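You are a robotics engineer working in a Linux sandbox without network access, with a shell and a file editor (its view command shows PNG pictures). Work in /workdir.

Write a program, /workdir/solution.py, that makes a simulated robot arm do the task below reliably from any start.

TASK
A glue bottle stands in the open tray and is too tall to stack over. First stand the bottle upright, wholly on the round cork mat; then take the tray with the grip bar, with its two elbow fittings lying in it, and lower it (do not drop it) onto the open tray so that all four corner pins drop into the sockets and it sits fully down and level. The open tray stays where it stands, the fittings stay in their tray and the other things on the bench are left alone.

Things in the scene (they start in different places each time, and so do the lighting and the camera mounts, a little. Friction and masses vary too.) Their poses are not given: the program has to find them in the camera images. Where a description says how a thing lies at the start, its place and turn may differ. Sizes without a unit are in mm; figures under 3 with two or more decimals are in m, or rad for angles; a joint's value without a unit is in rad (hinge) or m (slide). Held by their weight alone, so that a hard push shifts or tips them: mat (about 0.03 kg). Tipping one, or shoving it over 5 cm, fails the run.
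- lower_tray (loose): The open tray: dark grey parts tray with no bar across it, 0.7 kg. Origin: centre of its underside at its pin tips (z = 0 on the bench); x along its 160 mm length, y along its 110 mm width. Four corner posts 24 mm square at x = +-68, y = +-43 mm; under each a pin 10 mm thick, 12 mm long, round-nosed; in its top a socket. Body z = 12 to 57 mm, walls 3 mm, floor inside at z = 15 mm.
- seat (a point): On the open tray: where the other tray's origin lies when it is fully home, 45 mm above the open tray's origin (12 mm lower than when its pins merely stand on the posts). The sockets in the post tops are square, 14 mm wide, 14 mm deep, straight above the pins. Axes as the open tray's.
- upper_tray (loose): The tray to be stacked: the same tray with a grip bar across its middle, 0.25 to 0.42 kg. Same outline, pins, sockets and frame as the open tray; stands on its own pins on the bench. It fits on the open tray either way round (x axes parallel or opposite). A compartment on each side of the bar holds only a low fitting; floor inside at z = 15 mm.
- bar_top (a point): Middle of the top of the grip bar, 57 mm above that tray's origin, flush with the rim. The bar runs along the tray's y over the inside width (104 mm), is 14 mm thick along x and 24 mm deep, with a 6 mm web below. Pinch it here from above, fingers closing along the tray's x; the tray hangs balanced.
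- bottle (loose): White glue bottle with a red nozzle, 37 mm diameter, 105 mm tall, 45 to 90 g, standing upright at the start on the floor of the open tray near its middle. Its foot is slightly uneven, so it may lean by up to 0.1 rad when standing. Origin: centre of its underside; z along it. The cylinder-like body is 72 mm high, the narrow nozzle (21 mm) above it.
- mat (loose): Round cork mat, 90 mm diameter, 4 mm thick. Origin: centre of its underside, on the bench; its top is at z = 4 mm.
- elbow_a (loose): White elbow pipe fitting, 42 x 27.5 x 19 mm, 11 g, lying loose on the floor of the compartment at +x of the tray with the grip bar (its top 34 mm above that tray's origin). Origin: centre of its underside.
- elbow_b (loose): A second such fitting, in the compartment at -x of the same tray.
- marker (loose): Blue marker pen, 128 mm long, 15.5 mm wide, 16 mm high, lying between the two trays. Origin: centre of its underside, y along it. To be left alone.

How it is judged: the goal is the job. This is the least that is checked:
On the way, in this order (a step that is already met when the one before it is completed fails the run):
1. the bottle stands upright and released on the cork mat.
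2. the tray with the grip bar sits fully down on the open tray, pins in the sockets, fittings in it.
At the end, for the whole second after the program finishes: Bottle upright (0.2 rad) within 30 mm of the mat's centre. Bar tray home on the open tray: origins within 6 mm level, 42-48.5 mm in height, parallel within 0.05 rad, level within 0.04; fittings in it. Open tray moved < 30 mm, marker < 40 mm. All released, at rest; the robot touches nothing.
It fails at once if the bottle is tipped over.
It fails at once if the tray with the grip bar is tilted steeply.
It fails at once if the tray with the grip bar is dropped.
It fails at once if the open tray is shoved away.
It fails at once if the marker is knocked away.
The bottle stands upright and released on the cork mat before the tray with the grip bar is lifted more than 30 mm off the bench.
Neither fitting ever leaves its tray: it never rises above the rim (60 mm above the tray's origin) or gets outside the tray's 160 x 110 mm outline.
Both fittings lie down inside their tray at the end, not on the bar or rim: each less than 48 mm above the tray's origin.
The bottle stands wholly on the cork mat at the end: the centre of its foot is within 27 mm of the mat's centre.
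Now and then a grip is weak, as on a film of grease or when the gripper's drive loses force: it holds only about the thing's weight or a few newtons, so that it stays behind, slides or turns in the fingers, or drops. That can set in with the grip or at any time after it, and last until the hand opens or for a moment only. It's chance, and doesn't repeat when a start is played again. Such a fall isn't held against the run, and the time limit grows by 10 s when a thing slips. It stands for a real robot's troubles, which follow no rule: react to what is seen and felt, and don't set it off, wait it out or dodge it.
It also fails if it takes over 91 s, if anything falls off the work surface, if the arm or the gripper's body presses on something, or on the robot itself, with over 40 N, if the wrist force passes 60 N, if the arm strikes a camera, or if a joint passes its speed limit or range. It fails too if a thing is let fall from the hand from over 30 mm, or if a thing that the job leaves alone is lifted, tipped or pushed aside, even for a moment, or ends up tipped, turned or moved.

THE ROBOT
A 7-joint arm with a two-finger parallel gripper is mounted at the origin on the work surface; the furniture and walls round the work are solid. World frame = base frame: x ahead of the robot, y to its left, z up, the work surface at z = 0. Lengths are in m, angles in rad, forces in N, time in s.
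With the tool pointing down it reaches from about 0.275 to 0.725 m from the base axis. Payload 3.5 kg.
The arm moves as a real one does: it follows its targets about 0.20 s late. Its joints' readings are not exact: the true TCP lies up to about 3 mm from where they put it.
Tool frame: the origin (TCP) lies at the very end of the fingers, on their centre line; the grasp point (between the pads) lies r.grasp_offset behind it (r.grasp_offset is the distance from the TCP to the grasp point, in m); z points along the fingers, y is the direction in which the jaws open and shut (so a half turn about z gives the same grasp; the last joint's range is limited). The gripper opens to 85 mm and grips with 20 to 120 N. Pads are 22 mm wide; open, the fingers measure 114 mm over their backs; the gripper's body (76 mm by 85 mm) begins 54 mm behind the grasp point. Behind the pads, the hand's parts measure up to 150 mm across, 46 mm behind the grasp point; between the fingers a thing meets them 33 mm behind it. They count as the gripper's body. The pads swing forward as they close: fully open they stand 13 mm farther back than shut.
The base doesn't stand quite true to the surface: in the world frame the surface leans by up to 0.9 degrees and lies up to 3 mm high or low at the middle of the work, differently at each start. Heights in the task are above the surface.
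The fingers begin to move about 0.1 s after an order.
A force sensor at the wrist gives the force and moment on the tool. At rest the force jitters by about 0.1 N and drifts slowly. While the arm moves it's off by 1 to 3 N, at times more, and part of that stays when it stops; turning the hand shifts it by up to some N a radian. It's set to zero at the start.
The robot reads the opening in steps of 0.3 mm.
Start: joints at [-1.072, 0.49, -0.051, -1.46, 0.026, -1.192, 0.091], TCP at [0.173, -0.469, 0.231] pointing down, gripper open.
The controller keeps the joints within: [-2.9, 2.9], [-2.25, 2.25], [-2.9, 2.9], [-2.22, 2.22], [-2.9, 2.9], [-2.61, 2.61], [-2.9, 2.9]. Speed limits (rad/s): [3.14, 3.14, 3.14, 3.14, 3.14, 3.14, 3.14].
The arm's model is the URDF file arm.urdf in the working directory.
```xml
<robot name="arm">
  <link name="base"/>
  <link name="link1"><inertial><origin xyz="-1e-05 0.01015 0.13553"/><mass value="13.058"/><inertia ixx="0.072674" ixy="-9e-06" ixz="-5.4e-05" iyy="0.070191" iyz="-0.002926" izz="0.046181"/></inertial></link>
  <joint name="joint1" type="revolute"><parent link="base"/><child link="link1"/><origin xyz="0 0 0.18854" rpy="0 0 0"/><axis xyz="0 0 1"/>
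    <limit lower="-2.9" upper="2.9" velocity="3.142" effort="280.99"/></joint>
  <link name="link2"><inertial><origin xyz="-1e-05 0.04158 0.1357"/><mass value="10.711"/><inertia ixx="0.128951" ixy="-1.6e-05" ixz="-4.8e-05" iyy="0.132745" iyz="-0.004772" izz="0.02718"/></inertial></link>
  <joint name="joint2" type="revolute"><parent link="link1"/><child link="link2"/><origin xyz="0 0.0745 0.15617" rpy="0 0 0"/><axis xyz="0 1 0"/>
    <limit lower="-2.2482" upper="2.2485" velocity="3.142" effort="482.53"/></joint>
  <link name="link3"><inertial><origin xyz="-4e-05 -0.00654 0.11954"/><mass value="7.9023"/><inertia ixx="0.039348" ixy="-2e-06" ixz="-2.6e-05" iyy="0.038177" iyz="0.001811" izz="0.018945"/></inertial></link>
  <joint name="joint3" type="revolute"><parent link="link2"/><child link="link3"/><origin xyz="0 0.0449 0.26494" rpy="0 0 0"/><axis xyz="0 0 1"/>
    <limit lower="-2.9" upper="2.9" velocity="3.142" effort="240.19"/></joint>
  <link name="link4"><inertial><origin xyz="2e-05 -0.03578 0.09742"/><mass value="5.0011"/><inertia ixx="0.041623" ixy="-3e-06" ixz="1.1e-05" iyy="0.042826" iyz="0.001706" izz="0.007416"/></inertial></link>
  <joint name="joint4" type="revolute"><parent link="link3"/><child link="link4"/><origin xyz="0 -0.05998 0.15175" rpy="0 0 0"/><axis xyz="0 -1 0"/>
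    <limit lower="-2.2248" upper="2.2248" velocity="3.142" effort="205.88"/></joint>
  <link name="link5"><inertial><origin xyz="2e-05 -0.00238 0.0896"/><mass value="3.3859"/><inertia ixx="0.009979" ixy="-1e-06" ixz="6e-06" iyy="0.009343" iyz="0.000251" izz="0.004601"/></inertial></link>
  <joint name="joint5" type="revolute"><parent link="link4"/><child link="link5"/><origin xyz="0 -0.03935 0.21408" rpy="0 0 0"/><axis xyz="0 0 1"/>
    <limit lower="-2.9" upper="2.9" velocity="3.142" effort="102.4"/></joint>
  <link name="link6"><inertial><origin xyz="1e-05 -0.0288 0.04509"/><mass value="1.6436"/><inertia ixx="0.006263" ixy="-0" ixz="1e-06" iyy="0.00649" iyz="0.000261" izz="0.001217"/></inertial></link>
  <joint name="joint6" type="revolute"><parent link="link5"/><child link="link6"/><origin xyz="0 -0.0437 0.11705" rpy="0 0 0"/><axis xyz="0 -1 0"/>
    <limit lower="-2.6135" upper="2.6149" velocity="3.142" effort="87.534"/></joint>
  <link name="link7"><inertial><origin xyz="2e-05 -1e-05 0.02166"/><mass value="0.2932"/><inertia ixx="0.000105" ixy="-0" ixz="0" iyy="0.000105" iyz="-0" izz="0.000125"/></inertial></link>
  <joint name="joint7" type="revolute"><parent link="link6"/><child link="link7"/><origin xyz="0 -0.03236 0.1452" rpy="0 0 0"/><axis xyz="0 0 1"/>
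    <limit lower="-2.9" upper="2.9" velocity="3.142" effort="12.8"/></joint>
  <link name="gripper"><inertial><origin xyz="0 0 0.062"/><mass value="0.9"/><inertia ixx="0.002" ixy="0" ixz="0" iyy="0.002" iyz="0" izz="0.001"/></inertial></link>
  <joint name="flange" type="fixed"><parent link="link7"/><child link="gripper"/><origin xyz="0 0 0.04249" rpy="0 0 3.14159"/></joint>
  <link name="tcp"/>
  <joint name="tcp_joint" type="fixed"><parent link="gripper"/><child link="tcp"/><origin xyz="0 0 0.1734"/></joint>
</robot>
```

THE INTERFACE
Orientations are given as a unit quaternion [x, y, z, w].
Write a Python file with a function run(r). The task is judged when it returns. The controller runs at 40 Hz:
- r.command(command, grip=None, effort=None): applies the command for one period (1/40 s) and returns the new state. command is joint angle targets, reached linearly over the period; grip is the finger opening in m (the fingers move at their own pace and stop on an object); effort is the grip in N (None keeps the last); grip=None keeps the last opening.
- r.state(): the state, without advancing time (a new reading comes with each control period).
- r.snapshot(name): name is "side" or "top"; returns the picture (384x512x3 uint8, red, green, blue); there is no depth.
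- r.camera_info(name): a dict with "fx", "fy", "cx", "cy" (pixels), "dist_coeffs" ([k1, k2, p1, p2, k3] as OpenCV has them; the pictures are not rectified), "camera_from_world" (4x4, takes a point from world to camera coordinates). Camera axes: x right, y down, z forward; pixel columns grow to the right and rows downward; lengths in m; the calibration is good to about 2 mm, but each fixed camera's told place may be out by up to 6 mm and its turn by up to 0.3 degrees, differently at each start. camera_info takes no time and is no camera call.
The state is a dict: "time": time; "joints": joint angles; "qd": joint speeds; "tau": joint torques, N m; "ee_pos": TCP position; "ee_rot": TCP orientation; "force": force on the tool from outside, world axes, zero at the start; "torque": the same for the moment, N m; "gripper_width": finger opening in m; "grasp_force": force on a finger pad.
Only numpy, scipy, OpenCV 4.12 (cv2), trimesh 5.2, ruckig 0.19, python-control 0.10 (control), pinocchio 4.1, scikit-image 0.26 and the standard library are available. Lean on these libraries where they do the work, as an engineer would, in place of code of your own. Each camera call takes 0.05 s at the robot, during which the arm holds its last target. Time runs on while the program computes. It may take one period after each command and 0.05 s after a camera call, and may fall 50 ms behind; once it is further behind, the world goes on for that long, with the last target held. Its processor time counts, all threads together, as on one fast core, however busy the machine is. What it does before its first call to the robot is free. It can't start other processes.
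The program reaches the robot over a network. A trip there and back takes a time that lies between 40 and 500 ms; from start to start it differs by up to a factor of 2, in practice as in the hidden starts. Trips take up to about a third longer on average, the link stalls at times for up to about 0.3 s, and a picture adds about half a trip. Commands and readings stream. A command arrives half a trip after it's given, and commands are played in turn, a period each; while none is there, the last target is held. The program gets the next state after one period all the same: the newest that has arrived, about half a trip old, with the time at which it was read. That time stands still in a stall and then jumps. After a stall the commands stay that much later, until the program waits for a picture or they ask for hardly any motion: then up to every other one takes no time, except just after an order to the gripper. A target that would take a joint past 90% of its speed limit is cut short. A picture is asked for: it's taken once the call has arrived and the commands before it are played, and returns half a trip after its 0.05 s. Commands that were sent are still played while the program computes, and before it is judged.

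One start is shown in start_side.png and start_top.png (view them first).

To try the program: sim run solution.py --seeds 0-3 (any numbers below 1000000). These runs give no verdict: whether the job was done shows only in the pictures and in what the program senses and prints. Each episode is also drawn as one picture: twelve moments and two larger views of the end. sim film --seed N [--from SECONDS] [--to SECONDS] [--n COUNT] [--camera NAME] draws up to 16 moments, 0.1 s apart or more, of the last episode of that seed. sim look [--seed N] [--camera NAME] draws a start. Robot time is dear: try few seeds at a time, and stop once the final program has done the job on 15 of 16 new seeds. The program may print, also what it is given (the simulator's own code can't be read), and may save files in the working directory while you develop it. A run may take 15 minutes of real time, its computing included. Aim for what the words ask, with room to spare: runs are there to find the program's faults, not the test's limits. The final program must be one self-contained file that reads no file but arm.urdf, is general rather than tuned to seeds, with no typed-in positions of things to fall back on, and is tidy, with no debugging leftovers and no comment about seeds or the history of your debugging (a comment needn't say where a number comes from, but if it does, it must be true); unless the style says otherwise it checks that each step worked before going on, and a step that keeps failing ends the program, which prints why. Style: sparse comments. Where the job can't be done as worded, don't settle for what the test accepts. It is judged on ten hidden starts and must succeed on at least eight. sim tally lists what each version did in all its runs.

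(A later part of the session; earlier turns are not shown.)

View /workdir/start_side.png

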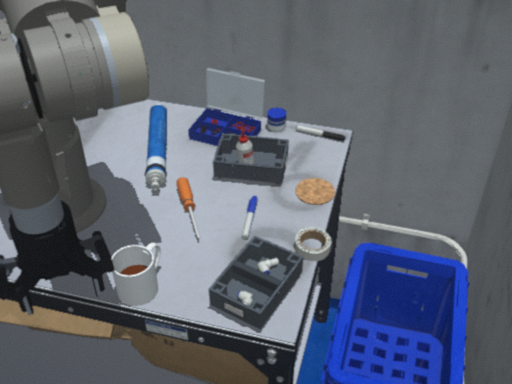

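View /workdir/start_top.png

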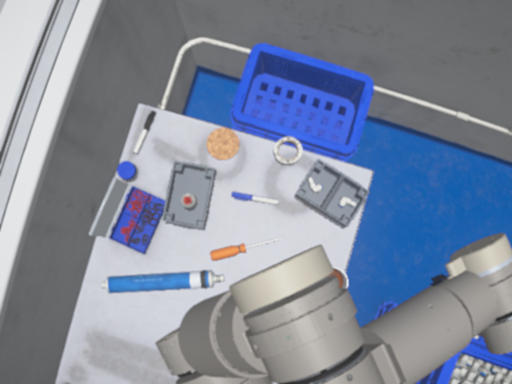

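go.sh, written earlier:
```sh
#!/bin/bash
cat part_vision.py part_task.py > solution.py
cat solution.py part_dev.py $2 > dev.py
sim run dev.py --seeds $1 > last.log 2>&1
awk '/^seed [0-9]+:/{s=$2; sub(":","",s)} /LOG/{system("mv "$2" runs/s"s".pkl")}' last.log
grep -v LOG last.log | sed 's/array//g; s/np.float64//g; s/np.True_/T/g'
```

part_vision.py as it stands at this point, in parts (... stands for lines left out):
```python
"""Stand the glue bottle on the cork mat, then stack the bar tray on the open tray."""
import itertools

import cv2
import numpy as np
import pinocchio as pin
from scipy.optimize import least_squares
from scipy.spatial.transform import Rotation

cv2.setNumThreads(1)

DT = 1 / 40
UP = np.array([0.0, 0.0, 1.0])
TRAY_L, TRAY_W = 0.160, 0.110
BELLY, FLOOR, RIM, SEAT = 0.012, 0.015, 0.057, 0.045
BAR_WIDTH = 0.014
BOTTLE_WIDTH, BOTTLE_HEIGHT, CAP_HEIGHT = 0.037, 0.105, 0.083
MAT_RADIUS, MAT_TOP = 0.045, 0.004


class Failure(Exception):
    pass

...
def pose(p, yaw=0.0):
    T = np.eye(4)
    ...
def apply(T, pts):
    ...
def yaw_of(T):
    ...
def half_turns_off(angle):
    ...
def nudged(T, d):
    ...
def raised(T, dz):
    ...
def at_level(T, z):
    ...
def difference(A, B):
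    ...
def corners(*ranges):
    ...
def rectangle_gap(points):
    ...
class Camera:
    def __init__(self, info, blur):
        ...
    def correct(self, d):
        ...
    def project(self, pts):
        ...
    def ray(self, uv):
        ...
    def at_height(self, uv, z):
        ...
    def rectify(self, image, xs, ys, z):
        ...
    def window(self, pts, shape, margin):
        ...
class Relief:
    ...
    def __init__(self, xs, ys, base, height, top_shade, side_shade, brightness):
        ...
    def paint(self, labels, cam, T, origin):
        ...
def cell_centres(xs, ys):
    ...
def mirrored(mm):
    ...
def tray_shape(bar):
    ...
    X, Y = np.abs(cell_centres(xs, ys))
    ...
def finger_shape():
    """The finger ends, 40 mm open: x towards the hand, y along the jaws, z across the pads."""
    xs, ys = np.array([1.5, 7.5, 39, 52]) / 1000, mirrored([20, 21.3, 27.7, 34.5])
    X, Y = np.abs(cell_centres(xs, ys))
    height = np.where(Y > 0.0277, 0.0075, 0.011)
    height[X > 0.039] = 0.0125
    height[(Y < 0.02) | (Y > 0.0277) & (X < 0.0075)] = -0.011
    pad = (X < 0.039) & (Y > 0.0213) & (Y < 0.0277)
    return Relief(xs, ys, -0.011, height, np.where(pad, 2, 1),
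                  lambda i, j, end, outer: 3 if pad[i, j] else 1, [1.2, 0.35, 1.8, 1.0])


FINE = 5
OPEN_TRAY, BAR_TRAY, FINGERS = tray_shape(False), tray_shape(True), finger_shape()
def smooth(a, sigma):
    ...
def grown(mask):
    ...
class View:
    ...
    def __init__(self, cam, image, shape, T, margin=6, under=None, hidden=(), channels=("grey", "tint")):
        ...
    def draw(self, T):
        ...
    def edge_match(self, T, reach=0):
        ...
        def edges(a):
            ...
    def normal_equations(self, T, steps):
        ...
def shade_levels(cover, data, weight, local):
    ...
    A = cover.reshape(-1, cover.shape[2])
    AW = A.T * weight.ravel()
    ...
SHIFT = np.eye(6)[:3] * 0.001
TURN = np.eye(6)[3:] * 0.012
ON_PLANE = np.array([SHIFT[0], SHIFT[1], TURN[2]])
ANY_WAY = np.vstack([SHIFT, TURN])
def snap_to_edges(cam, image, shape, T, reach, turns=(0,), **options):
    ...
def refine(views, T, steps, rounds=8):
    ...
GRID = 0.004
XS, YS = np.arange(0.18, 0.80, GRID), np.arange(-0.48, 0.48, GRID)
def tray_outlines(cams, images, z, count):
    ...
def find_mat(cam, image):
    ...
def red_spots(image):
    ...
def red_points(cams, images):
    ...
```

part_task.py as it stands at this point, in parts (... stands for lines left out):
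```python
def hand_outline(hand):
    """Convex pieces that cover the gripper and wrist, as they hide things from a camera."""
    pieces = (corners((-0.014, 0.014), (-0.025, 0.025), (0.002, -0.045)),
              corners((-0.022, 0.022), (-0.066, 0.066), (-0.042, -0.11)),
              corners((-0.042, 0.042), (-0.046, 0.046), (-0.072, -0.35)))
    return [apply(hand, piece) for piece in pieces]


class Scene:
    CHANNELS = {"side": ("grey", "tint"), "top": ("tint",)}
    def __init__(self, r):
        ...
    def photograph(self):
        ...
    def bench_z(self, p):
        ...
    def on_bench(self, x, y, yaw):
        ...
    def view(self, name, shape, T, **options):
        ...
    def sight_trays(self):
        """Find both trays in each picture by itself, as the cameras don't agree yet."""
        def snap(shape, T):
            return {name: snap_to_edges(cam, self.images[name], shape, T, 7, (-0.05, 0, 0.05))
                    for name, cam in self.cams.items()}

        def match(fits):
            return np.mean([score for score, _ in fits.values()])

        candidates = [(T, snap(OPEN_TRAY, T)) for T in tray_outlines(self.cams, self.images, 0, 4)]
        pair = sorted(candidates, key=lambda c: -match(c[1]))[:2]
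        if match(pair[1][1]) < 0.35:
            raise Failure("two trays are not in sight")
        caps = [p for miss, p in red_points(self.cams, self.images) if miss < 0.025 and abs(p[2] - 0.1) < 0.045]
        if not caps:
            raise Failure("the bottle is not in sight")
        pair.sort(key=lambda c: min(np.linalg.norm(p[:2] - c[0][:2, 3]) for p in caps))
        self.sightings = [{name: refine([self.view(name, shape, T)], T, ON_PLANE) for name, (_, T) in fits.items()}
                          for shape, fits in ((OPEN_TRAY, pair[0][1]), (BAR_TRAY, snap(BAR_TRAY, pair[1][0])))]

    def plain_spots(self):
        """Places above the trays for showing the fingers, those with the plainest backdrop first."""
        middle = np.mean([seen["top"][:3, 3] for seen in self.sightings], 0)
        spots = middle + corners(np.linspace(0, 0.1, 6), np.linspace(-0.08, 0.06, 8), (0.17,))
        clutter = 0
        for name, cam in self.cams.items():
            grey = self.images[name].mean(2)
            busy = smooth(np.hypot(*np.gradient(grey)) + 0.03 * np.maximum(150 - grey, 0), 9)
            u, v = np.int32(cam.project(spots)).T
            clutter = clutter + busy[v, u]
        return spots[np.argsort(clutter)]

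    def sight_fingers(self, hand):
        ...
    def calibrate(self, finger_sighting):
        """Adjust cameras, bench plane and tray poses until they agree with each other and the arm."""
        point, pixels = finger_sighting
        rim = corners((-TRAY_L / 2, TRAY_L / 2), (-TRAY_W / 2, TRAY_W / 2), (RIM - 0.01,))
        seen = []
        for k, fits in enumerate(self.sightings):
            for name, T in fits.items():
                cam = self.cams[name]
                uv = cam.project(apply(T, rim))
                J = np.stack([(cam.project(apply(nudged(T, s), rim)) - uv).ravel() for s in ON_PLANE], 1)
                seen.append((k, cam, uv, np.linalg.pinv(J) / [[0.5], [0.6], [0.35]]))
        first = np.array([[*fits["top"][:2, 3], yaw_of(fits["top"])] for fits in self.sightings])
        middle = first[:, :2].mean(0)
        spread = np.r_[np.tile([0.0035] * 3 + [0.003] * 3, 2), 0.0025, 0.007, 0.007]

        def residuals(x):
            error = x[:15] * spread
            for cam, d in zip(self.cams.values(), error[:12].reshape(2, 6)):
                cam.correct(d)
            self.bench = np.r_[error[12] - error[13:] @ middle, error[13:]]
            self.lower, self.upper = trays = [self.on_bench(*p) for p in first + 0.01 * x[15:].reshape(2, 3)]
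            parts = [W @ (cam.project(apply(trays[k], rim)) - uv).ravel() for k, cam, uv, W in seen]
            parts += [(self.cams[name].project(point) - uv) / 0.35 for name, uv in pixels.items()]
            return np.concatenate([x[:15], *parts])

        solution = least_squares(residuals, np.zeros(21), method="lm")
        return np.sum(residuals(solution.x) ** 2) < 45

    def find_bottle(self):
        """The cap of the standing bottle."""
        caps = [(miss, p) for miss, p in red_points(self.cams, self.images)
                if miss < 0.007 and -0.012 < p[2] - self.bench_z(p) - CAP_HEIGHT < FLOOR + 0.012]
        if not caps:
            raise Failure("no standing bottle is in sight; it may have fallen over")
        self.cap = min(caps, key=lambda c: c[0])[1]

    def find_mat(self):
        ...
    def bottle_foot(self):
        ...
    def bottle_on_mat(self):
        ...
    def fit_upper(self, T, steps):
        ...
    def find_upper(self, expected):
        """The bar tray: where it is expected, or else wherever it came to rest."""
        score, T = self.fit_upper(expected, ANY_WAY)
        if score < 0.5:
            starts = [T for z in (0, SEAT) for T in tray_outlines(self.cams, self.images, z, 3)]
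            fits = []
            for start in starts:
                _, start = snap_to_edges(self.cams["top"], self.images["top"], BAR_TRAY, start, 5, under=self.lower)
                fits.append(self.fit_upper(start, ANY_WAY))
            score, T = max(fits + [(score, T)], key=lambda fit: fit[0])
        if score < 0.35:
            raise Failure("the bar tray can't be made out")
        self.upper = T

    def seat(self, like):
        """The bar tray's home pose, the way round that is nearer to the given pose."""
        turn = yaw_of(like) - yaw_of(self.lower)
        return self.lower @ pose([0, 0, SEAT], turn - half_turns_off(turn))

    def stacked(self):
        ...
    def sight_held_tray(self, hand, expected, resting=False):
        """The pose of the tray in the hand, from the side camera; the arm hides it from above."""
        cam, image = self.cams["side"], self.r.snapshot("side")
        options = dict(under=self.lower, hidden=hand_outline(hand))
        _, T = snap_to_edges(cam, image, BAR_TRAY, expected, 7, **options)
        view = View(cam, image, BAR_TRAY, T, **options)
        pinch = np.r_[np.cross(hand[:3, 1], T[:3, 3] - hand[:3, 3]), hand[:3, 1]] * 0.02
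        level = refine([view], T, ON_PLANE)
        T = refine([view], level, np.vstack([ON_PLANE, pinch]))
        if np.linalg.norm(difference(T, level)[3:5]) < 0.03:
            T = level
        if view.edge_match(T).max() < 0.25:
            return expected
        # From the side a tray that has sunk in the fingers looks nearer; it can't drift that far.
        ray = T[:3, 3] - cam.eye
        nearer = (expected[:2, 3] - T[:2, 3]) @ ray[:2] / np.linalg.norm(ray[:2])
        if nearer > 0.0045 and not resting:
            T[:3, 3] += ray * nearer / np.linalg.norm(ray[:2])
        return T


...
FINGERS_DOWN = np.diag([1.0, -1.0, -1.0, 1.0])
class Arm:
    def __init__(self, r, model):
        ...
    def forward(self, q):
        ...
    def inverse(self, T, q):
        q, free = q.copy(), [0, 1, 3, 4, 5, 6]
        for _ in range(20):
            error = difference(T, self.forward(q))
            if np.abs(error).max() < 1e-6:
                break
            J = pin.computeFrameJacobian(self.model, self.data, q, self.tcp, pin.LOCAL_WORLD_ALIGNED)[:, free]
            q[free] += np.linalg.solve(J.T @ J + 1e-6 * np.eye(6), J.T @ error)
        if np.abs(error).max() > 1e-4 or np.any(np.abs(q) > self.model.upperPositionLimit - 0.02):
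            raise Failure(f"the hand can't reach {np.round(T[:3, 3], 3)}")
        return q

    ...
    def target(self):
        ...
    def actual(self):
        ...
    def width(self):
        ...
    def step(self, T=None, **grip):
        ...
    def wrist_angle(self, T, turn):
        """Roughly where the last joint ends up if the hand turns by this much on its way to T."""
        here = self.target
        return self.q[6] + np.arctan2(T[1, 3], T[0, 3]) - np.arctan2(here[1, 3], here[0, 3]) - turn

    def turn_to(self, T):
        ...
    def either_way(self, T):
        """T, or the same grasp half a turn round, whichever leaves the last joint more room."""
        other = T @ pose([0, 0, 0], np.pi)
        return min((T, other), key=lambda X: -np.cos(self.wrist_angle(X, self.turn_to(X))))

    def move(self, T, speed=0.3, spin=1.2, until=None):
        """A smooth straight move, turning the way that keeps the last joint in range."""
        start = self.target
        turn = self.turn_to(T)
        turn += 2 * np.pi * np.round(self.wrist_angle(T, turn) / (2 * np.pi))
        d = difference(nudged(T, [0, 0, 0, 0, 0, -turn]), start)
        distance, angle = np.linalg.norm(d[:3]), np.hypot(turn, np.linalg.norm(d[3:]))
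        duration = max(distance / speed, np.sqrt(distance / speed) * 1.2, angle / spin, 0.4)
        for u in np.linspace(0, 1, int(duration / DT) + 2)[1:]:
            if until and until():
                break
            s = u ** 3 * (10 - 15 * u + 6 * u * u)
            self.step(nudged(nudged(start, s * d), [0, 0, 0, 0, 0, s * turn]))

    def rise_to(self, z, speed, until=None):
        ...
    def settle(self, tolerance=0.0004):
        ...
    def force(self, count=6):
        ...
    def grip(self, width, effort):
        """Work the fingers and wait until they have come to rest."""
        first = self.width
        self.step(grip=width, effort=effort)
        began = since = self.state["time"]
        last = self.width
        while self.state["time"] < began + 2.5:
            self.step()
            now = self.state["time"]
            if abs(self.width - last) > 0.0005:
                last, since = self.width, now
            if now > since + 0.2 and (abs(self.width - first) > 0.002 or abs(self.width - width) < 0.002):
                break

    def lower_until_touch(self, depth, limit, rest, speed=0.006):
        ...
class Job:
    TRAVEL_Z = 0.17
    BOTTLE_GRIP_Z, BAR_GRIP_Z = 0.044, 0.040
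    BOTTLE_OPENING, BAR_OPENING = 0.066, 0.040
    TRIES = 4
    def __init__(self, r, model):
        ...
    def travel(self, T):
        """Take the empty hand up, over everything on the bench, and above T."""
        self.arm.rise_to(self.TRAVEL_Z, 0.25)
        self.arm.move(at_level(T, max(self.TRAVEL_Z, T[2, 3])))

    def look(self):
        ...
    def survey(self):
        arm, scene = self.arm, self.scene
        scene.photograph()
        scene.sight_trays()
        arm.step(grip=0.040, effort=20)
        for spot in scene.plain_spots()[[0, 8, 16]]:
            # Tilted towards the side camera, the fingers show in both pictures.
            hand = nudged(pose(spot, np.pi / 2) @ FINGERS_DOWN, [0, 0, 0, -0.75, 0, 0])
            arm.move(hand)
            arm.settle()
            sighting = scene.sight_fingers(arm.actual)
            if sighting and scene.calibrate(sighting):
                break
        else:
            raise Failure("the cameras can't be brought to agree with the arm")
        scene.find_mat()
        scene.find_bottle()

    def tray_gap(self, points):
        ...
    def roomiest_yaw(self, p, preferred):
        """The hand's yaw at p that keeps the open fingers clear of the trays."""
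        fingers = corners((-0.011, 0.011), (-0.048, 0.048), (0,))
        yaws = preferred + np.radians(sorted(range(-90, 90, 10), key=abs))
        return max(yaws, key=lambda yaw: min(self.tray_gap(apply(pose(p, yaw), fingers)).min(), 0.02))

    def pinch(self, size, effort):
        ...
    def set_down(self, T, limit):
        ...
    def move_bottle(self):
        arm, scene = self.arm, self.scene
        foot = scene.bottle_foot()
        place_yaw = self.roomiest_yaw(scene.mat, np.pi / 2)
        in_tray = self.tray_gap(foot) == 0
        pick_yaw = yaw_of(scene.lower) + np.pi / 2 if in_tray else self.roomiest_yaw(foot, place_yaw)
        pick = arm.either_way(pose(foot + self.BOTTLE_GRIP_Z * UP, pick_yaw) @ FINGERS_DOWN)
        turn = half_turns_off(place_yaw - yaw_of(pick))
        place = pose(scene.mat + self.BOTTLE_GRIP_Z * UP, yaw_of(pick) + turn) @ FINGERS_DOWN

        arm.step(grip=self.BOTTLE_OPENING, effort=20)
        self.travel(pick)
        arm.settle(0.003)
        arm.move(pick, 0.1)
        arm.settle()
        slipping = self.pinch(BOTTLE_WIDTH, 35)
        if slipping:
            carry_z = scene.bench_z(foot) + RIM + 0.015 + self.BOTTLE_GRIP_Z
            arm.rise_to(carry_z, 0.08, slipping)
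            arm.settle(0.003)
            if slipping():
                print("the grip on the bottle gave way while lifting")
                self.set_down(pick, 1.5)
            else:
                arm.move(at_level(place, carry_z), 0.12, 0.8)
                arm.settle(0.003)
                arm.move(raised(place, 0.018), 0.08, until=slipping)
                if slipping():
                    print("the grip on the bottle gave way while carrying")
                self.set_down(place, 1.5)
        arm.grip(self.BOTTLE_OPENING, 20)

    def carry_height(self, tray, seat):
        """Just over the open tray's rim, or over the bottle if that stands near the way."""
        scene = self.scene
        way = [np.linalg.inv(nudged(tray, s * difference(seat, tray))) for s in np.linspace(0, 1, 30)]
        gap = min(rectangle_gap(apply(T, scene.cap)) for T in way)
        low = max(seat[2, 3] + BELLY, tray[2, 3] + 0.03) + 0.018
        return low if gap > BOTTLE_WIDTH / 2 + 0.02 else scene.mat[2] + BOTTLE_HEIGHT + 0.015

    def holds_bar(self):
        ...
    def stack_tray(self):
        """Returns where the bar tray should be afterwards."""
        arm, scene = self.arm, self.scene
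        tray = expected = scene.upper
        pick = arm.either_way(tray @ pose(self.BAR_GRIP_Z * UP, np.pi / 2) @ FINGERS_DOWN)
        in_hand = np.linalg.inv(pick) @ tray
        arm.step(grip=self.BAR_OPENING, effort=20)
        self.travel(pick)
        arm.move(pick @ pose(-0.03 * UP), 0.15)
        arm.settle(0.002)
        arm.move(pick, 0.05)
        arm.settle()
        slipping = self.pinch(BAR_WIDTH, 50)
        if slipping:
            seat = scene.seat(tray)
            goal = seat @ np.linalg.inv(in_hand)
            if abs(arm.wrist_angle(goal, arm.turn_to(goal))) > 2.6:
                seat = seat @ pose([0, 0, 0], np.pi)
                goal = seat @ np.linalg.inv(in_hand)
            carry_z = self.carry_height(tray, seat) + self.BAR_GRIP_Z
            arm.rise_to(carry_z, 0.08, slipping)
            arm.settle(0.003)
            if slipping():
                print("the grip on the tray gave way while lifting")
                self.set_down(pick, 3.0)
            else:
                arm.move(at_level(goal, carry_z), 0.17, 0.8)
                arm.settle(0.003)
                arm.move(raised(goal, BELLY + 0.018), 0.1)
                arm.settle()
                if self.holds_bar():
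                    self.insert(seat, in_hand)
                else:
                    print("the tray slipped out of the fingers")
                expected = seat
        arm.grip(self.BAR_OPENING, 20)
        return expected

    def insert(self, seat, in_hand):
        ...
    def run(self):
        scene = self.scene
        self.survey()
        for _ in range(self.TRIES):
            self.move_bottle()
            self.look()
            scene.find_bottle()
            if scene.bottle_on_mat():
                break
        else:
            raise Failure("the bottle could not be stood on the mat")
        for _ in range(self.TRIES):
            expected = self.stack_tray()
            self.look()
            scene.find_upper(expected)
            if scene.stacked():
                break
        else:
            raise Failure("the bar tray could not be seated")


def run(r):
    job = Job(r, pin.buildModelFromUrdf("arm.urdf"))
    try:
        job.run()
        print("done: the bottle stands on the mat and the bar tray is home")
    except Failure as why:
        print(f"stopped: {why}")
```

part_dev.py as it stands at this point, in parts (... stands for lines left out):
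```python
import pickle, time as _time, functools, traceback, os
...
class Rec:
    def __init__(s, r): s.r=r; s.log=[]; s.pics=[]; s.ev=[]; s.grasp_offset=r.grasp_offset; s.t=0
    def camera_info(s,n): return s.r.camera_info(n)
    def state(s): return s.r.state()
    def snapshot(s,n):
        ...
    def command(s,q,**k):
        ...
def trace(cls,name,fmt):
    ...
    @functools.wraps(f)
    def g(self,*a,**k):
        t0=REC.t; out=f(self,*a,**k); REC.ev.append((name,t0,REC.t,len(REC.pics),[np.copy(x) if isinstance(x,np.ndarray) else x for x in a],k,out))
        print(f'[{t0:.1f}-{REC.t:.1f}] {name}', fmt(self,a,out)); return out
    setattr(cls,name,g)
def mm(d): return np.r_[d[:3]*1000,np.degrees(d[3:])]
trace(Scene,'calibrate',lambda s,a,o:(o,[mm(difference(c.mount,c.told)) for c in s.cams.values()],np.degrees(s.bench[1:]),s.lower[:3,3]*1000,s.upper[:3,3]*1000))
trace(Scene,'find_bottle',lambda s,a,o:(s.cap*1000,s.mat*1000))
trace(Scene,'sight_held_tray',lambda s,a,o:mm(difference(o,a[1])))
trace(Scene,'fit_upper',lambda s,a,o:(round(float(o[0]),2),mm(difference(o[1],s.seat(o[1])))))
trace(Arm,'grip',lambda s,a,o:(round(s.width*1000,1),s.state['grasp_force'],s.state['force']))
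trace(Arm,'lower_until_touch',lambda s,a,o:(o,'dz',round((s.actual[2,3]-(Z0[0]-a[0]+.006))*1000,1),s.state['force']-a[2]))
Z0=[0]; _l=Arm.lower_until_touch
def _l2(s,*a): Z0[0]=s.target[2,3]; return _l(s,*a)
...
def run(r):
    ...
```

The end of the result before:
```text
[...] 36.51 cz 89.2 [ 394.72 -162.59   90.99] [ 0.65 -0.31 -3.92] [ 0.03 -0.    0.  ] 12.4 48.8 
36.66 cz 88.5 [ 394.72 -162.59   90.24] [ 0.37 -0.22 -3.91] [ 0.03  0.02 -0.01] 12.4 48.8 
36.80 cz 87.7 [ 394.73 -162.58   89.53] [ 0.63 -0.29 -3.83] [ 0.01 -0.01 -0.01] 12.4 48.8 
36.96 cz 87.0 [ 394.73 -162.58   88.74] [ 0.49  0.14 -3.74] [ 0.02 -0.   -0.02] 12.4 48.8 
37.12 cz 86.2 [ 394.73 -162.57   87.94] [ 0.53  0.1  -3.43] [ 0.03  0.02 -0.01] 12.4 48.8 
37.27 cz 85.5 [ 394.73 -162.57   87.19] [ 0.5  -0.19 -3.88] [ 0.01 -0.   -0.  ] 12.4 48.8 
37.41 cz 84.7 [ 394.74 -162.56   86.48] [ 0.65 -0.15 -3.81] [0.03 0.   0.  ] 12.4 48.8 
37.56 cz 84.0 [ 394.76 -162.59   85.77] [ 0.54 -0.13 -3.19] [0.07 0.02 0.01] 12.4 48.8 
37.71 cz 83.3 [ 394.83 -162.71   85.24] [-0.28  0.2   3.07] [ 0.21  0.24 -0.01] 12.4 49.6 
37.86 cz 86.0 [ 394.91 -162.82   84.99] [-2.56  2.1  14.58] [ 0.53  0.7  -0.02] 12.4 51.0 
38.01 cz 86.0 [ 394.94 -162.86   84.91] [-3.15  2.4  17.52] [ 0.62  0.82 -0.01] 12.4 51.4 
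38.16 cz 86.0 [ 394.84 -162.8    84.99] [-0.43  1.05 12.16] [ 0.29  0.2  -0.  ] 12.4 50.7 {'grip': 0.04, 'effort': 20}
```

```bash
cd /workdir; python3 - <<'E'
s=open('part_vision.py').read()
def rep(a,b):
    global s
    assert s.count(a)==1,a
    s=s.replace(a,b)
rep("0.037, 0.105, 0.083","0.037, 0.105, 0.081")
rep("from scipy.optimize","from scipy.interpolate import CubicSpline\nfrom scipy.optimize")
rep("np.array([1.5, 7.5, 39, 52]) / 1000, mirrored([20, 21.3, 27.7, 34.5])","np.array([2.5, 8.5, 39, 52]) / 1000, mirrored([20, 21.3, 27.7, 34])")
rep("(X < 0.0075)] = -0.011","(X < 0.0085)] = -0.011")
open('part_vision.py','w').write(s)
E
cat > part_task.py <<'E'


# ---------------------------------------------------------------- what is where

def hand_outline(hand):
    """Convex pieces that cover the gripper and wrist, as they hide things from a camera."""
    pieces = (corners((-0.014, 0.014), (-0.025, 0.025), (0.002, -0.045)),
              corners((-0.022, 0.022), (-0.066, 0.066), (-0.042, -0.11)),
              corners((-0.042, 0.042), (-0.046, 0.046), (-0.072, -0.35)))
    return [apply(hand, piece) for piece in pieces]


class Scene:
    CHANNELS = {"side": ("grey", "tint"), "top": ("tint",)}
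    FIT_NOISE = {"side": [0.4, 0.5, 0.35], "top": [0.8, 1.2, 0.35]}
    OUTLINE = corners((-TRAY_L / 2, TRAY_L / 2), (-TRAY_W / 2, TRAY_W / 2), (RIM - 0.01,))

    def __init__(self, r):
        self.r = r
        self.cams = {"side": Camera(r.camera_info("side"), 0.65), "top": Camera(r.camera_info("top"), 0.95)}
        self.bench = np.zeros(3)
        self.images = self.lower = self.upper = self.cap = self.mat = None
        self.rough_trays = self.finger_sighting = None
        self.tray_sightings, self.felt_rises = [], []

    def photograph(self):
        self.images = {name: self.r.snapshot(name) for name in self.cams}

    def bench_z(self, p):
        return self.bench @ [1, p[0], p[1]]

    def on_bench(self, x, y, yaw):
        return nudged(pose([x, y, self.bench_z([x, y])], yaw), [0, 0, 0, self.bench[2], -self.bench[1], 0])

    def view(self, name, shape, T, **options):
        return View(self.cams[name], self.images[name], shape, T, channels=self.CHANNELS[name], **options)

    def sight_trays(self):
        """Find both trays in each picture by itself, as the cameras don't agree yet."""
        def snap(shape, T):
            return {name: snap_to_edges(cam, self.images[name], shape, T, 7, (-0.05, 0, 0.05))
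                    for name, cam in self.cams.items()}

        def match(fits):
            return np.mean([score for score, _ in fits.values()])

        candidates = [(T, snap(OPEN_TRAY, T)) for T in tray_outlines(self.cams, self.images, 0, 4)]
        pair = sorted(candidates, key=lambda c: -match(c[1]))[:2]
        if match(pair[1][1]) < 0.35:
            raise Failure("two trays are not in sight")
        caps = [p for miss, p in red_points(self.cams, self.images) if miss < 0.025 and abs(p[2] - 0.1) < 0.045]
        if not caps:
            raise Failure("the bottle is not in sight")
        pair.sort(key=lambda c: min(np.linalg.norm(p[:2] - c[0][:2, 3]) for p in caps))
        self.rough_trays = np.array([[*T[:2, 3], yaw_of(T)] for T, _ in pair])
        for k, (shape, fits) in enumerate(((OPEN_TRAY, pair[0][1]), (BAR_TRAY, snap(BAR_TRAY, pair[1][0])))):
            for name, (_, T) in fits.items():
                cam = self.cams[name]
                T = refine([self.view(name, shape, T)], T, ON_PLANE)
                uv = cam.project(apply(T, self.OUTLINE))
                J = np.stack([(cam.project(apply(nudged(T, s), self.OUTLINE)) - uv).ravel() for s in ON_PLANE], 1)
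                self.tray_sightings.append((k, cam, uv, np.linalg.pinv(J * self.FIT_NOISE[name])))

    def plain_spots(self):
        """Places above the trays for showing the fingers, those with the plainest backdrop first."""
        middle = np.r_[self.rough_trays[:, :2].mean(0), 0]
        spots = middle + corners(np.linspace(0, 0.1, 6), np.linspace(-0.08, 0.06, 8), (0.17,))
        clutter = 0
        for name, cam in self.cams.items():
            grey = self.images[name].mean(2)
            busy = smooth(np.hypot(*np.gradient(grey)) + 0.03 * np.maximum(150 - grey, 0), 9)
            u, v = np.int32(cam.project(spots)).T
            clutter = clutter + busy[v, u]
        return spots[np.argsort(clutter)]

    def sight_fingers(self, hand):
        """Note where the middle of the pads shows in each picture; False if it can't be made out."""
        T = hand.copy()
        T[:3, :3] = np.c_[-hand[:3, 2], hand[:3, 1], hand[:3, 0]]
        if T[2, 2] < 0:
            T[:3, 1:3] *= -1
        middle, pixels = [0.02, 0, 0.011], {}
        for name, cam in self.cams.items():
            image = self.r.snapshot(name)
            _, seen = snap_to_edges(cam, image, FINGERS, T, 9)
            linkage = apply(seen, corners((0.047, 0.12), (-0.07, 0.07), (0.0125,)))
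            view = View(cam, image, FINGERS, seen, 3, hidden=[linkage], channels=("grey",))
            seen = refine([view], seen, SHIFT[:2], 12)
            if view.edge_match(seen).max() < 0.3:
                return False
            pixels[name] = cam.project(apply(seen, middle))
        self.finger_sighting = apply(T, middle), pixels
        return True

    def calibrate(self):
        """Adjust cameras, bench plane and tray poses until they agree with each other and the arm."""
        point, pixels = self.finger_sighting
        middle = self.rough_trays[:, :2].mean(0)
        spread = np.r_[np.tile([0.0035] * 3 + [0.003] * 3, 2), 0.0025, 0.007, 0.007]

        def residuals(x):
            error = x[:15] * spread
            for cam, d in zip(self.cams.values(), error[:12].reshape(2, 6)):
                cam.correct(d)
            self.bench = np.r_[error[12] - error[13:] @ middle, error[13:]]
            trays = [self.on_bench(*p) for p in self.rough_trays + 0.01 * x[15:].reshape(2, 3)]
            self.lower, self.upper = trays
            return np.concatenate(
                [x[:15], [(self.bench_z(b) - self.bench_z(a) - rise) / 0.0007 for a, b, rise in self.felt_rises]]
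                + [W @ (cam.project(apply(trays[k], self.OUTLINE)) - uv).ravel()
                   for k, cam, uv, W in self.tray_sightings]
                + [(self.cams[name].project(point) - uv) / 0.35 for name, uv in pixels.items()])

        solution = least_squares(residuals, np.zeros(21), method="lm")
        return np.sum(residuals(solution.x) ** 2) < 35

    def find_bottle(self):
        caps = [(miss, p) for miss, p in red_points(self.cams, self.images)
                if miss < 0.007 and -0.012 < p[2] - self.bench_z(p) - CAP_HEIGHT < FLOOR + 0.012]
        if not caps:
            raise Failure("no standing bottle is in sight; it may have fallen over")
        self.cap = min(caps, key=lambda c: c[0])[1]

    def find_mat(self):
        self.mat = find_mat(self.cams["top"], self.images["top"])
        self.mat[2] += self.bench_z(self.mat)

    def tray_gap(self, points):
        return np.minimum(*(rectangle_gap(apply(np.linalg.inv(T), points)) for T in (self.lower, self.upper)))

    def bottle_foot(self):
        over_mat = np.linalg.norm(self.cap[:2] - self.mat[:2]) < MAT_RADIUS
        support = FLOOR if self.tray_gap(self.cap) == 0 else MAT_TOP * over_mat
        return np.r_[self.cap[:2], self.bench_z(self.cap) + support]

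    def bottle_on_mat(self):
        return np.linalg.norm(self.cap[:2] - self.mat[:2]) < 0.018

    def fit(self, shape, T, steps, rounds=10, **options):
        views = [self.view(name, shape, T, **options) for name in self.cams]
        T = refine(views, T, steps, rounds)
        return np.mean([view.edge_match(T).max() for view in views]), T

    def find_upper(self, expected):
        """The bar tray: where it is expected, or else wherever it came to rest."""
        score, self.upper = self.fit(BAR_TRAY, expected, ANY_WAY, under=self.lower)
        if score > 0.35 and self.stacked():
            return
        if score < 0.6:
            fits = [self.fit(BAR_TRAY, T, ANY_WAY, under=self.lower) for T in self.resting_poses()]
            _, T = max(fits + [(score, self.upper)], key=lambda fit: fit[0])
            score, self.upper = self.fit(BAR_TRAY, T, ANY_WAY, under=self.lower)
        if score < 0.4:
            raise Failure("the bar tray can't be made out")

    def resting_poses(self):
        return [T for z in (0, SEAT) for T in tray_outlines(self.cams, self.images, z, 3)]

    def check_lower(self):
        """Follow the open tray if it has been shifted."""
        score, T = self.fit(OPEN_TRAY, self.lower, ON_PLANE, hidden=[apply(self.upper, BAR_TRAY.box)])
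        if score > 0.45 and np.abs(apply(T, self.OUTLINE) - apply(self.lower, self.OUTLINE)).max() > 0.002:
            self.lower = T

    def seat(self, like):
        """The bar tray's home pose, the way round that is nearer to the given pose."""
        turn = yaw_of(like) - yaw_of(self.lower)
        return self.lower @ pose([0, 0, SEAT], turn - half_turns_off(turn))

    def stacked(self):
        d = difference(self.upper, self.seat(self.upper))
        return np.hypot(*d[:2]) < 0.008 and abs(d[2]) < 0.004 and np.linalg.norm(d[3:]) < 0.05

    def sight_held_tray(self, hand, expected, may_have_sunk):
        """The pose of the tray in the hand, from the side camera; the arm hides it from above."""
        cam, image = self.cams["side"], self.r.snapshot("side")
        options = dict(under=self.lower, hidden=hand_outline(hand))
        _, T = snap_to_edges(cam, image, BAR_TRAY, expected, 7, **options)
        view = View(cam, image, BAR_TRAY, T, **options)
        swing = np.r_[np.cross(hand[:3, 1], T[:3, 3] - hand[:3, 3]), hand[:3, 1]] * 0.02
        level = refine([view], T, ON_PLANE)
        T = refine([view], level, np.vstack([ON_PLANE, swing]))
        if np.linalg.norm(difference(T, level)[3:5]) < 0.03:
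            T = level
        if view.edge_match(T).max() < 0.25:
            return expected
        # To this camera a tray that has sunk in the fingers looks the same as one that is nearer.
        ray = T[:3, 3] - cam.eye
        ray /= np.linalg.norm(ray[:2])
        nearer = (expected[:2, 3] - T[:2, 3]) @ ray[:2]
        if nearer > may_have_sunk:
            T[:3, 3] += ray * nearer
        return T


# ---------------------------------------------------------------- the arm

FINGERS_DOWN = np.diag([1.0, -1.0, -1.0, 1.0])


class Unreachable(Failure):
    pass


class Arm:
    JOINT_SPEED = 2.0

    def __init__(self, r, model):
        self.r, self.model, self.data = r, model, model.createData()
        self.tcp = model.getFrameId("tcp")
        self.state = r.state()
        self.q = np.array(self.state["joints"])
        self.start = self.target
        self.least_width = self.least_force = 0.0
        self.slipped = False

    def forward(self, q):
        pin.framesForwardKinematics(self.model, self.data, q)
        return self.data.oMf[self.tcp].homogeneous.copy()

    def inverse(self, T, q):
        q, free = q.copy(), [0, 1, 3, 4, 5, 6]
        for _ in range(20):
            error = difference(T, self.forward(q))
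            if np.abs(error).max() < 1e-6:
                break
            J = pin.computeFrameJacobian(self.model, self.data, q, self.tcp, pin.LOCAL_WORLD_ALIGNED)[:, free]
            q[free] += np.linalg.solve(J.T @ J + 1e-6 * np.eye(6), J.T @ error)
        if np.abs(error).max() > 1e-4 or np.any(np.abs(q) > self.model.upperPositionLimit - 0.02):
            raise Unreachable(f"the hand can't reach {np.round(T[:3, 3], 3)}")
        return q

    @property
    def target(self):
        return self.forward(self.q)

    @property
    def actual(self):
        return self.forward(np.array(self.state["joints"]))

    @property
    def width(self):
        return self.state["gripper_width"]

    def step(self, T=None, **grip):
        if T is not None:
            self.q = self.inverse(T, self.q)
        self.state = self.r.command(self.q, **grip)
        if self.width < self.least_width or self.state["grasp_force"] < self.least_force:
            self.slipped = True

    def wrist_angle(self, T, turn):
        """Roughly where the last joint ends up if the hand turns by this much on its way to T."""
        here = self.target
        return self.q[6] + np.arctan2(T[1, 3], T[0, 3]) - np.arctan2(here[1, 3], here[0, 3]) - turn

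    def turn_to(self, T):
        d = T[:3, :3] @ self.target[:3, :3].T
        return np.arctan2(d[1, 0] - d[0, 1], d[0, 0] + d[1, 1])

    def either_way(self, T):
        """T, or the same grasp half a turn round, whichever leaves the last joint more room."""
        other = T @ pose([0, 0, 0], np.pi)
        return min((T, other), key=lambda X: -np.cos(self.wrist_angle(X, self.turn_to(X))))

    def move(self, T, speed=0.3, spin=1.3, stop_on_slip=False):
        """A smooth straight move, turning the way that keeps the last joint in range."""
        start = self.target
        turn = self.turn_to(T)
        turn += 2 * np.pi * np.round(self.wrist_angle(T, turn) / (2 * np.pi))
        d = difference(nudged(T, [0, 0, 0, 0, 0, -turn]), start)
        knots, joints = np.linspace(0, 1, 16), [self.q]
        for s in knots[1:]:
            joints.append(self.inverse(nudged(nudged(start, s * d), [0, 0, 0, 0, 0, s * turn]), joints[-1]))
        path = CubicSpline(knots, joints)
        cruise = np.linalg.norm(d[:3]) / speed
        duration = max(cruise, 1.2 * np.sqrt(cruise), np.hypot(turn, np.linalg.norm(d[3:])) / spin,
                       1.875 * np.abs(path(knots, 1)).max() / self.JOINT_SPEED, 0.4)
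        for u in np.linspace(0, 1, int(duration / DT) + 2)[1:]:
            if stop_on_slip and self.slipped:
                break
            self.q = path(u ** 3 * (10 - 15 * u + 6 * u * u))
            self.step()

    def settle(self, tolerance=0.0004):
        for _ in range(60):
            self.step()
            error = difference(self.actual, self.target)
            if np.linalg.norm(error[:3]) < tolerance and np.linalg.norm(error[3:]) < 8 * tolerance:
                break

    def pause(self, seconds):
        """Hold still; returns the mean force meanwhile."""
        readings = []
        for _ in range(round(seconds / DT)):
            self.step()
            readings.append(self.state["force"])
        return np.mean(readings, 0)

    def grip(self, width, effort=20):
        """Work the fingers and wait until they have come to rest."""
        self.least_width = self.least_force = 0.0
        first = self.width
        self.step(grip=width, effort=effort)
        began = since = self.state["time"]
        last = self.width
        while self.state["time"] < began + 2.5:
            self.step()
            now = self.state["time"]
            if abs(self.width - last) > 0.0005:
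                last, since = self.width, now
            if now > since + 0.2 and (abs(self.width - first) > 0.002 or abs(self.width - width) < 0.002):
                break

    def pinch(self, effort):
        """Close the fingers and from then on watch for the grip giving way."""
        self.grip(0.0, effort)
        self.least_width, self.least_force, self.slipped = self.width - 0.002, 0.7 * effort, False

    def holds(self, size):
        return abs(self.width - size) < 0.005

    def advance_until_touch(self, depth, limit, speed):
        """Creep along the fingers, never far ahead of the newest reading, until pushed back harder than limit.

        Returns the hand's pose at the touch, or None if there was none."""
        rest = self.pause(0.15)
        start, gone, pushes = self.target, 0.0, [0.0]
        axis = start[:3, 2]
        for _ in range(int((3 * depth / speed + 2) / DT)):
            hand = self.actual
            reached = (hand[:3, 3] - start[:3, 3]) @ axis
            pushes.append((rest - self.state["force"]) @ axis)
            if min(pushes[-2:]) > limit:
                self.step(start @ pose((reached - 0.001) * UP))
                self.pause(0.4)
                return hand
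            if reached > depth - 0.0004:
                break
            gone = min(gone + speed * DT, max(gone, reached + 0.4 * speed), depth)
            self.step(start @ pose(gone * UP))
        return None


# ---------------------------------------------------------------- the job

class Job:
    TRAVEL_Z = 0.17
    BOTTLE_GRIP_Z, BAR_GRIP_Z = 0.044, 0.040
    BOTTLE_OPENING, BAR_OPENING = 0.066, 0.040
    TRIES = 4

    def __init__(self, r, model):
        self.arm, self.scene = Arm(r, model), Scene(r)

    def travel(self, T):
        """Take the empty hand up, over everything on the bench, and above T."""
        here = self.arm.target
        if here[2, 3] < self.TRAVEL_Z - 0.001:
            self.arm.move(here @ pose((self.TRAVEL_Z - here[2, 3]) / here[2, 2] * UP), 0.25)
        self.arm.move(at_level(T, max(self.TRAVEL_Z, T[2, 3])))

    def look(self):
        self.travel(self.arm.either_way(self.arm.start))
        self.arm.settle(0.02)
        self.scene.photograph()

    def survey(self):
        arm, scene = self.arm, self.scene
        scene.photograph()
        scene.sight_trays()
        arm.step(grip=0.040, effort=20)
        for spot in scene.plain_spots()[:30:6]:
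            try:
                # Tilted towards the side camera, the fingers show in both pictures.
                arm.move(nudged(pose(spot, np.pi / 2) @ FINGERS_DOWN, [0, 0, 0, -0.75, 0, 0]))
            except Unreachable:
                continue
            arm.settle()
            if scene.sight_fingers(arm.actual) and scene.calibrate():
                break
        else:
            raise Failure("the cameras can't be brought to agree with the arm")
        scene.find_mat()
        scene.find_bottle()

    def lift(self, name, size, opening, effort, top):
        """Grip what is between the fingers and lift it; if the grip is weak, put it back and grip anew."""
        arm = self.arm
        pick = arm.target
        for _ in range(self.TRIES):
            arm.pinch(effort)
            if not arm.holds(size):
                print(f"the fingers missed the {name}")
                break
            arm.move(top, 0.08, 0.5, stop_on_slip=True)
            arm.settle(0.003)
            if not arm.slipped:
                return True
            print(f"the grip on the {name} gave way while lifting")
            self.set_down(pick, size, 0.001)
            if not arm.holds(size):
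                break
            arm.grip(opening)
            arm.move(pick, 0.03)
            arm.settle()
        arm.grip(opening)
        return False

    def set_down(self, T, size, overshoot):
        """Lower what is in the fingers until it rests: with the hand at T, or higher if it has slid."""
        arm = self.arm
        height = np.clip(arm.target[2, 3] - T[2, 3], 0, 0.02 if arm.holds(size) else 0.06)
        if arm.width > 0.003:
            arm.move(raised(T, height), 0.08)
            arm.settle()
        if arm.width > 0.003:
            return arm.advance_until_touch(height + overshoot, 1.5, 0.008)
        return None

    def roomiest_yaw(self, p, preferred):
        """The hand's yaw at p that keeps the open fingers clear of the trays."""
        fingers = corners((-0.011, 0.011), (-0.048, 0.048), (0,))
        yaws = preferred + np.radians(sorted(range(-90, 90, 10), key=abs))
        return max(yaws, key=lambda yaw: min(self.scene.tray_gap(apply(pose(p, yaw), fingers)).min(), 0.02))

    def move_bottle(self):
        arm, scene = self.arm, self.scene
        foot = scene.bottle_foot()
        place_yaw = self.roomiest_yaw(scene.mat, np.pi / 2)
        in_tray = scene.tray_gap(foot) == 0
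        pick_yaw = yaw_of(scene.lower) + np.pi / 2 if in_tray else self.roomiest_yaw(foot, place_yaw)
        pick = arm.either_way(pose(foot + self.BOTTLE_GRIP_Z * UP, pick_yaw) @ FINGERS_DOWN)
        turn = half_turns_off(place_yaw - yaw_of(pick))
        place = pose(scene.mat + self.BOTTLE_GRIP_Z * UP, yaw_of(pick) + turn) @ FINGERS_DOWN
        carry_z = max(scene.bench_z(foot), scene.bench_z(scene.mat)) + RIM + 0.014 + self.BOTTLE_GRIP_Z

        arm.step(grip=self.BOTTLE_OPENING, effort=20)
        self.travel(pick)
        arm.settle(0.003)
        arm.move(pick, 0.1)
        arm.settle()
        if not self.lift("bottle", BOTTLE_WIDTH, self.BOTTLE_OPENING, 35, at_level(pick, carry_z)):
            return
        arm.move(at_level(place, carry_z), 0.12, 0.8)
        arm.settle(0.003)
        touch = self.set_down(place, BOTTLE_WIDTH, 0.007)
        if arm.slipped:
            print("the grip on the bottle gave way while carrying")
        elif touch is not None and abs(touch[2, 3] - place[2, 3]) < 0.005:
            # The touchdown measures the bench's slope better than the cameras can.
            rise = scene.bench_z(scene.mat) - scene.bench_z(foot) + touch[2, 3] - place[2, 3]
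            scene.felt_rises.append((foot, scene.mat, rise))
            scene.calibrate()
        arm.grip(self.BOTTLE_OPENING)

    def carry_height(self, tray, seat):
        """Just over the open tray's rim, or over the bottle if that stands near the way."""
        scene = self.scene
        way = [np.linalg.inv(nudged(tray, s * difference(seat, tray))) for s in np.linspace(0, 1, 30)]
        gap = min(rectangle_gap(apply(T, scene.cap)) for T in way)
        low = max(seat[2, 3], tray[2, 3]) + BELLY + 0.018
        return low if gap > BOTTLE_WIDTH / 2 + 0.02 else scene.mat[2] + BOTTLE_HEIGHT + 0.015

    def stack_tray(self):
        """Returns where the bar tray should be afterwards."""
        arm, scene = self.arm, self.scene
        tray = scene.upper
        pick = arm.either_way(tray @ pose(self.BAR_GRIP_Z * UP, np.pi / 2) @ FINGERS_DOWN)
        in_hand = np.linalg.inv(pick) @ tray
        arm.step(grip=self.BAR_OPENING, effort=20)
        self.travel(pick @ pose(-0.05 * UP))
        arm.move(pick @ pose(-0.023 * UP), 0.15)
        arm.settle(0.001)
        if arm.advance_until_touch(0.023, 5.0, 0.015) is not None:
            print("the fingers met something on the way to the bar")
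            return tray

        seat = scene.seat(tray)
        goal = seat @ np.linalg.inv(in_hand)
        if abs(arm.wrist_angle(goal, arm.turn_to(goal))) > 2.6:
            seat = seat @ pose([0, 0, 0], np.pi)
            goal = seat @ np.linalg.inv(in_hand)
        carry_z = self.carry_height(tray, seat) + self.BAR_GRIP_Z
        level = pose([*pick[:2, 3], carry_z], yaw_of(pick)) @ FINGERS_DOWN
        if not self.lift("tray", BAR_WIDTH, self.BAR_OPENING, 70, level):
            return tray
        arm.move(at_level(goal, carry_z), 0.17, 0.8)
        arm.settle(0.003)
        if arm.holds(BAR_WIDTH):
            arm.move(raised(goal, BELLY + 0.018), 0.1)
            arm.settle()
        if arm.holds(BAR_WIDTH):
            self.insert(seat, in_hand)
        if arm.slipped:
            print("the grip on the tray gave way while carrying")
        arm.grip(self.BAR_OPENING)
        return seat

    def insert(self, seat, in_hand):
        """Line the held tray up by sight and lower it by feel; where the pins miss, look again."""
        arm, scene = self.arm, self.scene
        hand = arm.actual
        tray = scene.sight_held_tray(hand, hand @ in_hand, 0.002 if arm.slipped else 0.007)
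        for _ in range(self.TRIES):
            goal = seat @ np.linalg.inv(tray) @ hand
            arm.move(goal @ pose(-(BELLY + 0.005) * UP), 0.04)
            arm.settle()
            touch = arm.advance_until_touch(BELLY + 0.011, 5.0, 0.005)
            if touch is None or touch[2, 3] - goal[2, 3] < 0.005 or not arm.holds(BAR_WIDTH):
                return
            print(f"the pins stopped {(touch[2, 3] - goal[2, 3]) * 1000:.0f} mm short of home")
            hand = arm.actual
            on_posts = at_level(hand @ np.linalg.inv(goal) @ seat, seat[2, 3] + BELLY - 0.001)
            tray = scene.sight_held_tray(hand, on_posts, np.inf)
            arm.move(raised(arm.target, 0.005), 0.04)
        arm.advance_until_touch(BELLY + 0.011, 5.0, 0.005)

    def run(self):
        scene = self.scene
        self.survey()
        for _ in range(self.TRIES):
            self.move_bottle()
            self.look()
            scene.find_bottle()
            if scene.bottle_on_mat():
                break
        else:
            raise Failure("the bottle could not be stood on the mat")
        for _ in range(self.TRIES):
            expected = self.stack_tray()
            self.look()
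            scene.find_upper(expected)
            scene.find_bottle()
            if not scene.bottle_on_mat():
                raise Failure("the bottle has been knocked off the middle of the mat")
            if scene.stacked():
                break
            scene.check_lower()
        else:
            raise Failure("the bar tray could not be seated")


def run(r):
    job = Job(r, pin.buildModelFromUrdf("arm.urdf"))
    try:
        job.run()
        print("done: the bottle stands on the mat and the bar tray is home")
    except Failure as why:
        print(f"stopped: {why}")
E
python3 - <<'E'
s=open('part_dev.py').read()
a=s.index("trace(Scene,'calibrate'"); b=s.index("_run=run")
s=s[:a]+'''trace(Scene,'calibrate',lambda s,a,o:(o,np.degrees(s.bench[1:]),s.lower[:3,3]*1000,s.upper[:3,3]*1000))
trace(Scene,'find_bottle',lambda s,a,o:(s.cap-s.mat)*1000)
trace(Scene,'sight_held_tray',lambda s,a,o:mm(difference(o,a[1])))
trace(Scene,'fit',lambda s,a,o:(round(float(o[0]),2),mm(difference(o[1],s.seat(o[1])))))
trace(Arm,'pinch',lambda s,a,o:(round(s.width*1000,1),round(s.state['grasp_force'],1),s.state['force']))
trace(Arm,'advance_until_touch',lambda s,a,o:None if o is None else ('above end',round((o[2,3]-(Z0[0]-a[0]))*1000,1),s.state['force']))
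Z0=[0]; _l=Arm.advance_until_touch
def _l2(s,*a): Z0[0]=s.target[2,3]; return _l(s,*a)
Arm.advance_until_touch=_l2
trace(Job,'carry_height',lambda s,a,o:round(o*1000))
'''+s[b:]
open('part_dev.py','w').write(s)
E
./go.sh 2,14,21,25 | cut -c1-200
```

```text
seed 2: ran (48.61 s, 1.51 s of it while the program computed)
  peaks (forces smoothed over 0.04 s; joint_speed as a share of its limit): {'wrist_N': 19.35, 'joint_speed': 0.58}
  printed:
    [4.1-4.1] calibrate (T, ([0.22, 0.06]), ([456.26,  40.31,  -0.51]), ([ 421.  , -169.77,   -0.88]))
    [4.1-4.1] find_bottle [ -45.27 -153.93   90.73]
    [8.2-8.9] pinch (35.0, 34.8, ([-0.2 , -0.2 ,  3.75]))
    [13.4-16.6] advance_until_touch ('above end', (8.7), ([-2.66, -0.41, 13.99]))
    [16.6-16.6] calibrate (T, ([0.33, 0.42]), ([456.34,  40.06,   0.08]), ([ 421.11, -168.92,   -1.67]))
    [20.8-20.8] find_bottle [-4.2  -3.59 81.45]
    [24.2-26.3] advance_until_touch None
    [26.3-26.3] carry_height 75
    [26.3-27.1] pinch (11.8, 68.3, ([0.06, 0.05, 3.82]))
    [31.9-31.9] sight_held_tray [-4.3   0.05 -6.03  0.   -0.    0.17]
    [33.3-36.7] advance_until_touch ('above end', (11.3), ([0.06, 0.62, 9.16]))
    the pins stopped 5 mm short of home
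    [36.7-36.7] sight_held_tray [-0.51 -6.95  0.    0.   -0.    0.3 ]
    [38.6-42.9] advance_until_touch ('above end', (6.7), ([-0.96, -0.12, 12.35]))
    [46.4-46.4] fit (0.69, ([-0.89,  1.55, -1.28,  0.14,  0.74,  0.34]))
    [46.4-46.4] find_bottle [-4.2  -3.59 81.45]
    done: the bottle stands on the mat and the bar tray is home
seed 14: ran (43.58 s, 1.3 s of it while the program computed)
  peaks (forces smoothed over 0.04 s; joint_speed as a share of its limit): {'wrist_N': 16.03, 'joint_speed': 0.56}
  printed:
    [3.8-3.8] calibrate (T, ([-0.26, -0.01]), ([ 409.84, -239.74,   -0.35]), ([512.62,   8.09,  -0.85]))
    [3.8-3.8] find_bottle [-161.44 -398.92   90.54]
    [7.6-8.3] pinch (35.3, 34.8, ([0.2 , 0.45, 3.64]))
    [14.7-18.4] advance_until_touch ('above end', (6.8), ([-1.97,  0.28, 13.4 ]))
    [18.4-18.4] calibrate (T, ([-0.27, -0.03]), ([ 409.83, -239.79,   -0.29]), ([512.61,   8.12,  -0.9 ]))
    [22.6-22.6] find_bottle [-1.83 -0.71 80.66]
    [26.7-28.7] advance_until_touch None
    [28.7-28.7] carry_height 75
    [28.7-29.3] pinch (12.1, 68.3, ([ 0.31, -0.53,  3.18]))
    [33.0-33.0] sight_held_tray [ 0.41 -1.26 -0.   -0.   -0.    0.27]
    [34.4-38.8] advance_until_touch ('above end', (6.3), ([-1.99,  1.26, 13.  ]))
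    [41.5-41.5] fit (0.63, ([ 0.2 , -0.67, -0.22, -1.65, -0.87,  0.24]))
    [41.5-41.5] find_bottle [-1.83 -0.71 80.66]
    done: the bottle stands on the mat and the bar tray is home
seed 21: ran (41.33 s, 1.12 s of it while the program computed)
  peaks (forces smoothed over 0.04 s; joint_speed as a share of its limit): {'wrist_N': 16.82, 'joint_speed': 0.6}
  printed:
    [3.8-3.8] calibrate (T, ([-0.24, -0.19]), ([424.21, 122.18,  -0.83]), ([ 420.79, -146.53,    0.09]))
    [3.8-3.8] find_bottle [-156.37  -49.71   96.09]
    [7.4-8.1] pinch (35.0, 35.0, ([-0.18, -0.14,  4.09]))
    [12.6-16.2] advance_until_touch ('above end', (5.4), ([-2.29,  0.22, 14.32]))
    [16.2-16.2] calibrate (T, ([-0.58, -0.28]), ([423.94, 122.23,  -0.91]), ([ 420.46, -146.8 ,    0.45]))
    [20.3-20.3] find_bottle [-0.45 -2.17 79.66]
    [23.7-25.7] advance_until_touch None
    [25.7-25.7] carry_height 74
    [25.7-26.3] pinch (12.1, 68.4, ([-1.17,  0.31,  5.16]))
    [29.9-29.9] sight_held_tray [ 0.75  0.99 -0.    0.    0.    0.3 ]
    [31.2-35.7] advance_until_touch ('above end', (5.6), ([-0.81,  0.67, 10.35]))
    [39.3-39.3] fit (0.59, ([-1.14, -0.37, -0.47,  0.06,  0.36,  0.24]))
    [39.3-39.3] find_bottle [-0.47 -2.17 79.66]
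    done: the bottle stands on the mat and the bar tray is home
seed 25: ran (42.77 s, 1.25 s of it while the program computed)
  peaks (forces smoothed over 0.04 s; joint_speed as a share of its limit): {'wrist_N': 20.92, 'joint_speed': 0.48}
  printed:
    [3.8-3.8] calibrate (T, ([-0.27, -0.45]), ([522.27,  60.16,  -1.2 ]), ([ 402.43, -199.05,    1.39]))
    [3.8-3.8] find_bottle [  19.82 -161.1    94.3 ]
    [8.1-8.7] pinch (35.0, 34.9, ([-0.75,  0.49,  4.23]))
    [13.5-16.8] advance_until_touch ('above end', (8.3), ([-2.83, -0.31, 13.83]))
    [16.8-16.8] calibrate (T, ([-0.39, -0.18]), ([522.15,  60.  ,  -0.72]), ([ 402.34, -198.51,    0.9 ]))
    [20.9-20.9] find_bottle [-1.9  -2.79 79.45]
    [24.3-26.4] advance_until_touch None
    [26.4-26.4] carry_height 74
    [26.4-27.0] pinch (12.1, 68.4, ([0.45, 0.65, 5.27]))
    [30.7-30.7] sight_held_tray [-0.93 -3.24  0.   -0.    0.    0.28]
    [32.1-36.9] advance_until_touch ('above end', (5.0), ([-2.53,  0.9 , 11.9 ]))
    [40.5-40.5] fit (0.8, ([-0.66, -0.38, -2.23, -0.47,  0.53,  0.17]))
    [40.5-40.5] find_bottle [-1.93 -2.83 79.7 ]
    done: the bottle stands on the mat and the bar tray is home
seed 2 drawn, picture: /workdir/pics/film_42_2.png
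seed 14 drawn, picture: /workdir/pics/film_42_14.png
seed 21 drawn, picture: /workdir/pics/film_42_21.png
seed 25 drawn, picture: /workdir/pics/film_42_25.png
4 run
```

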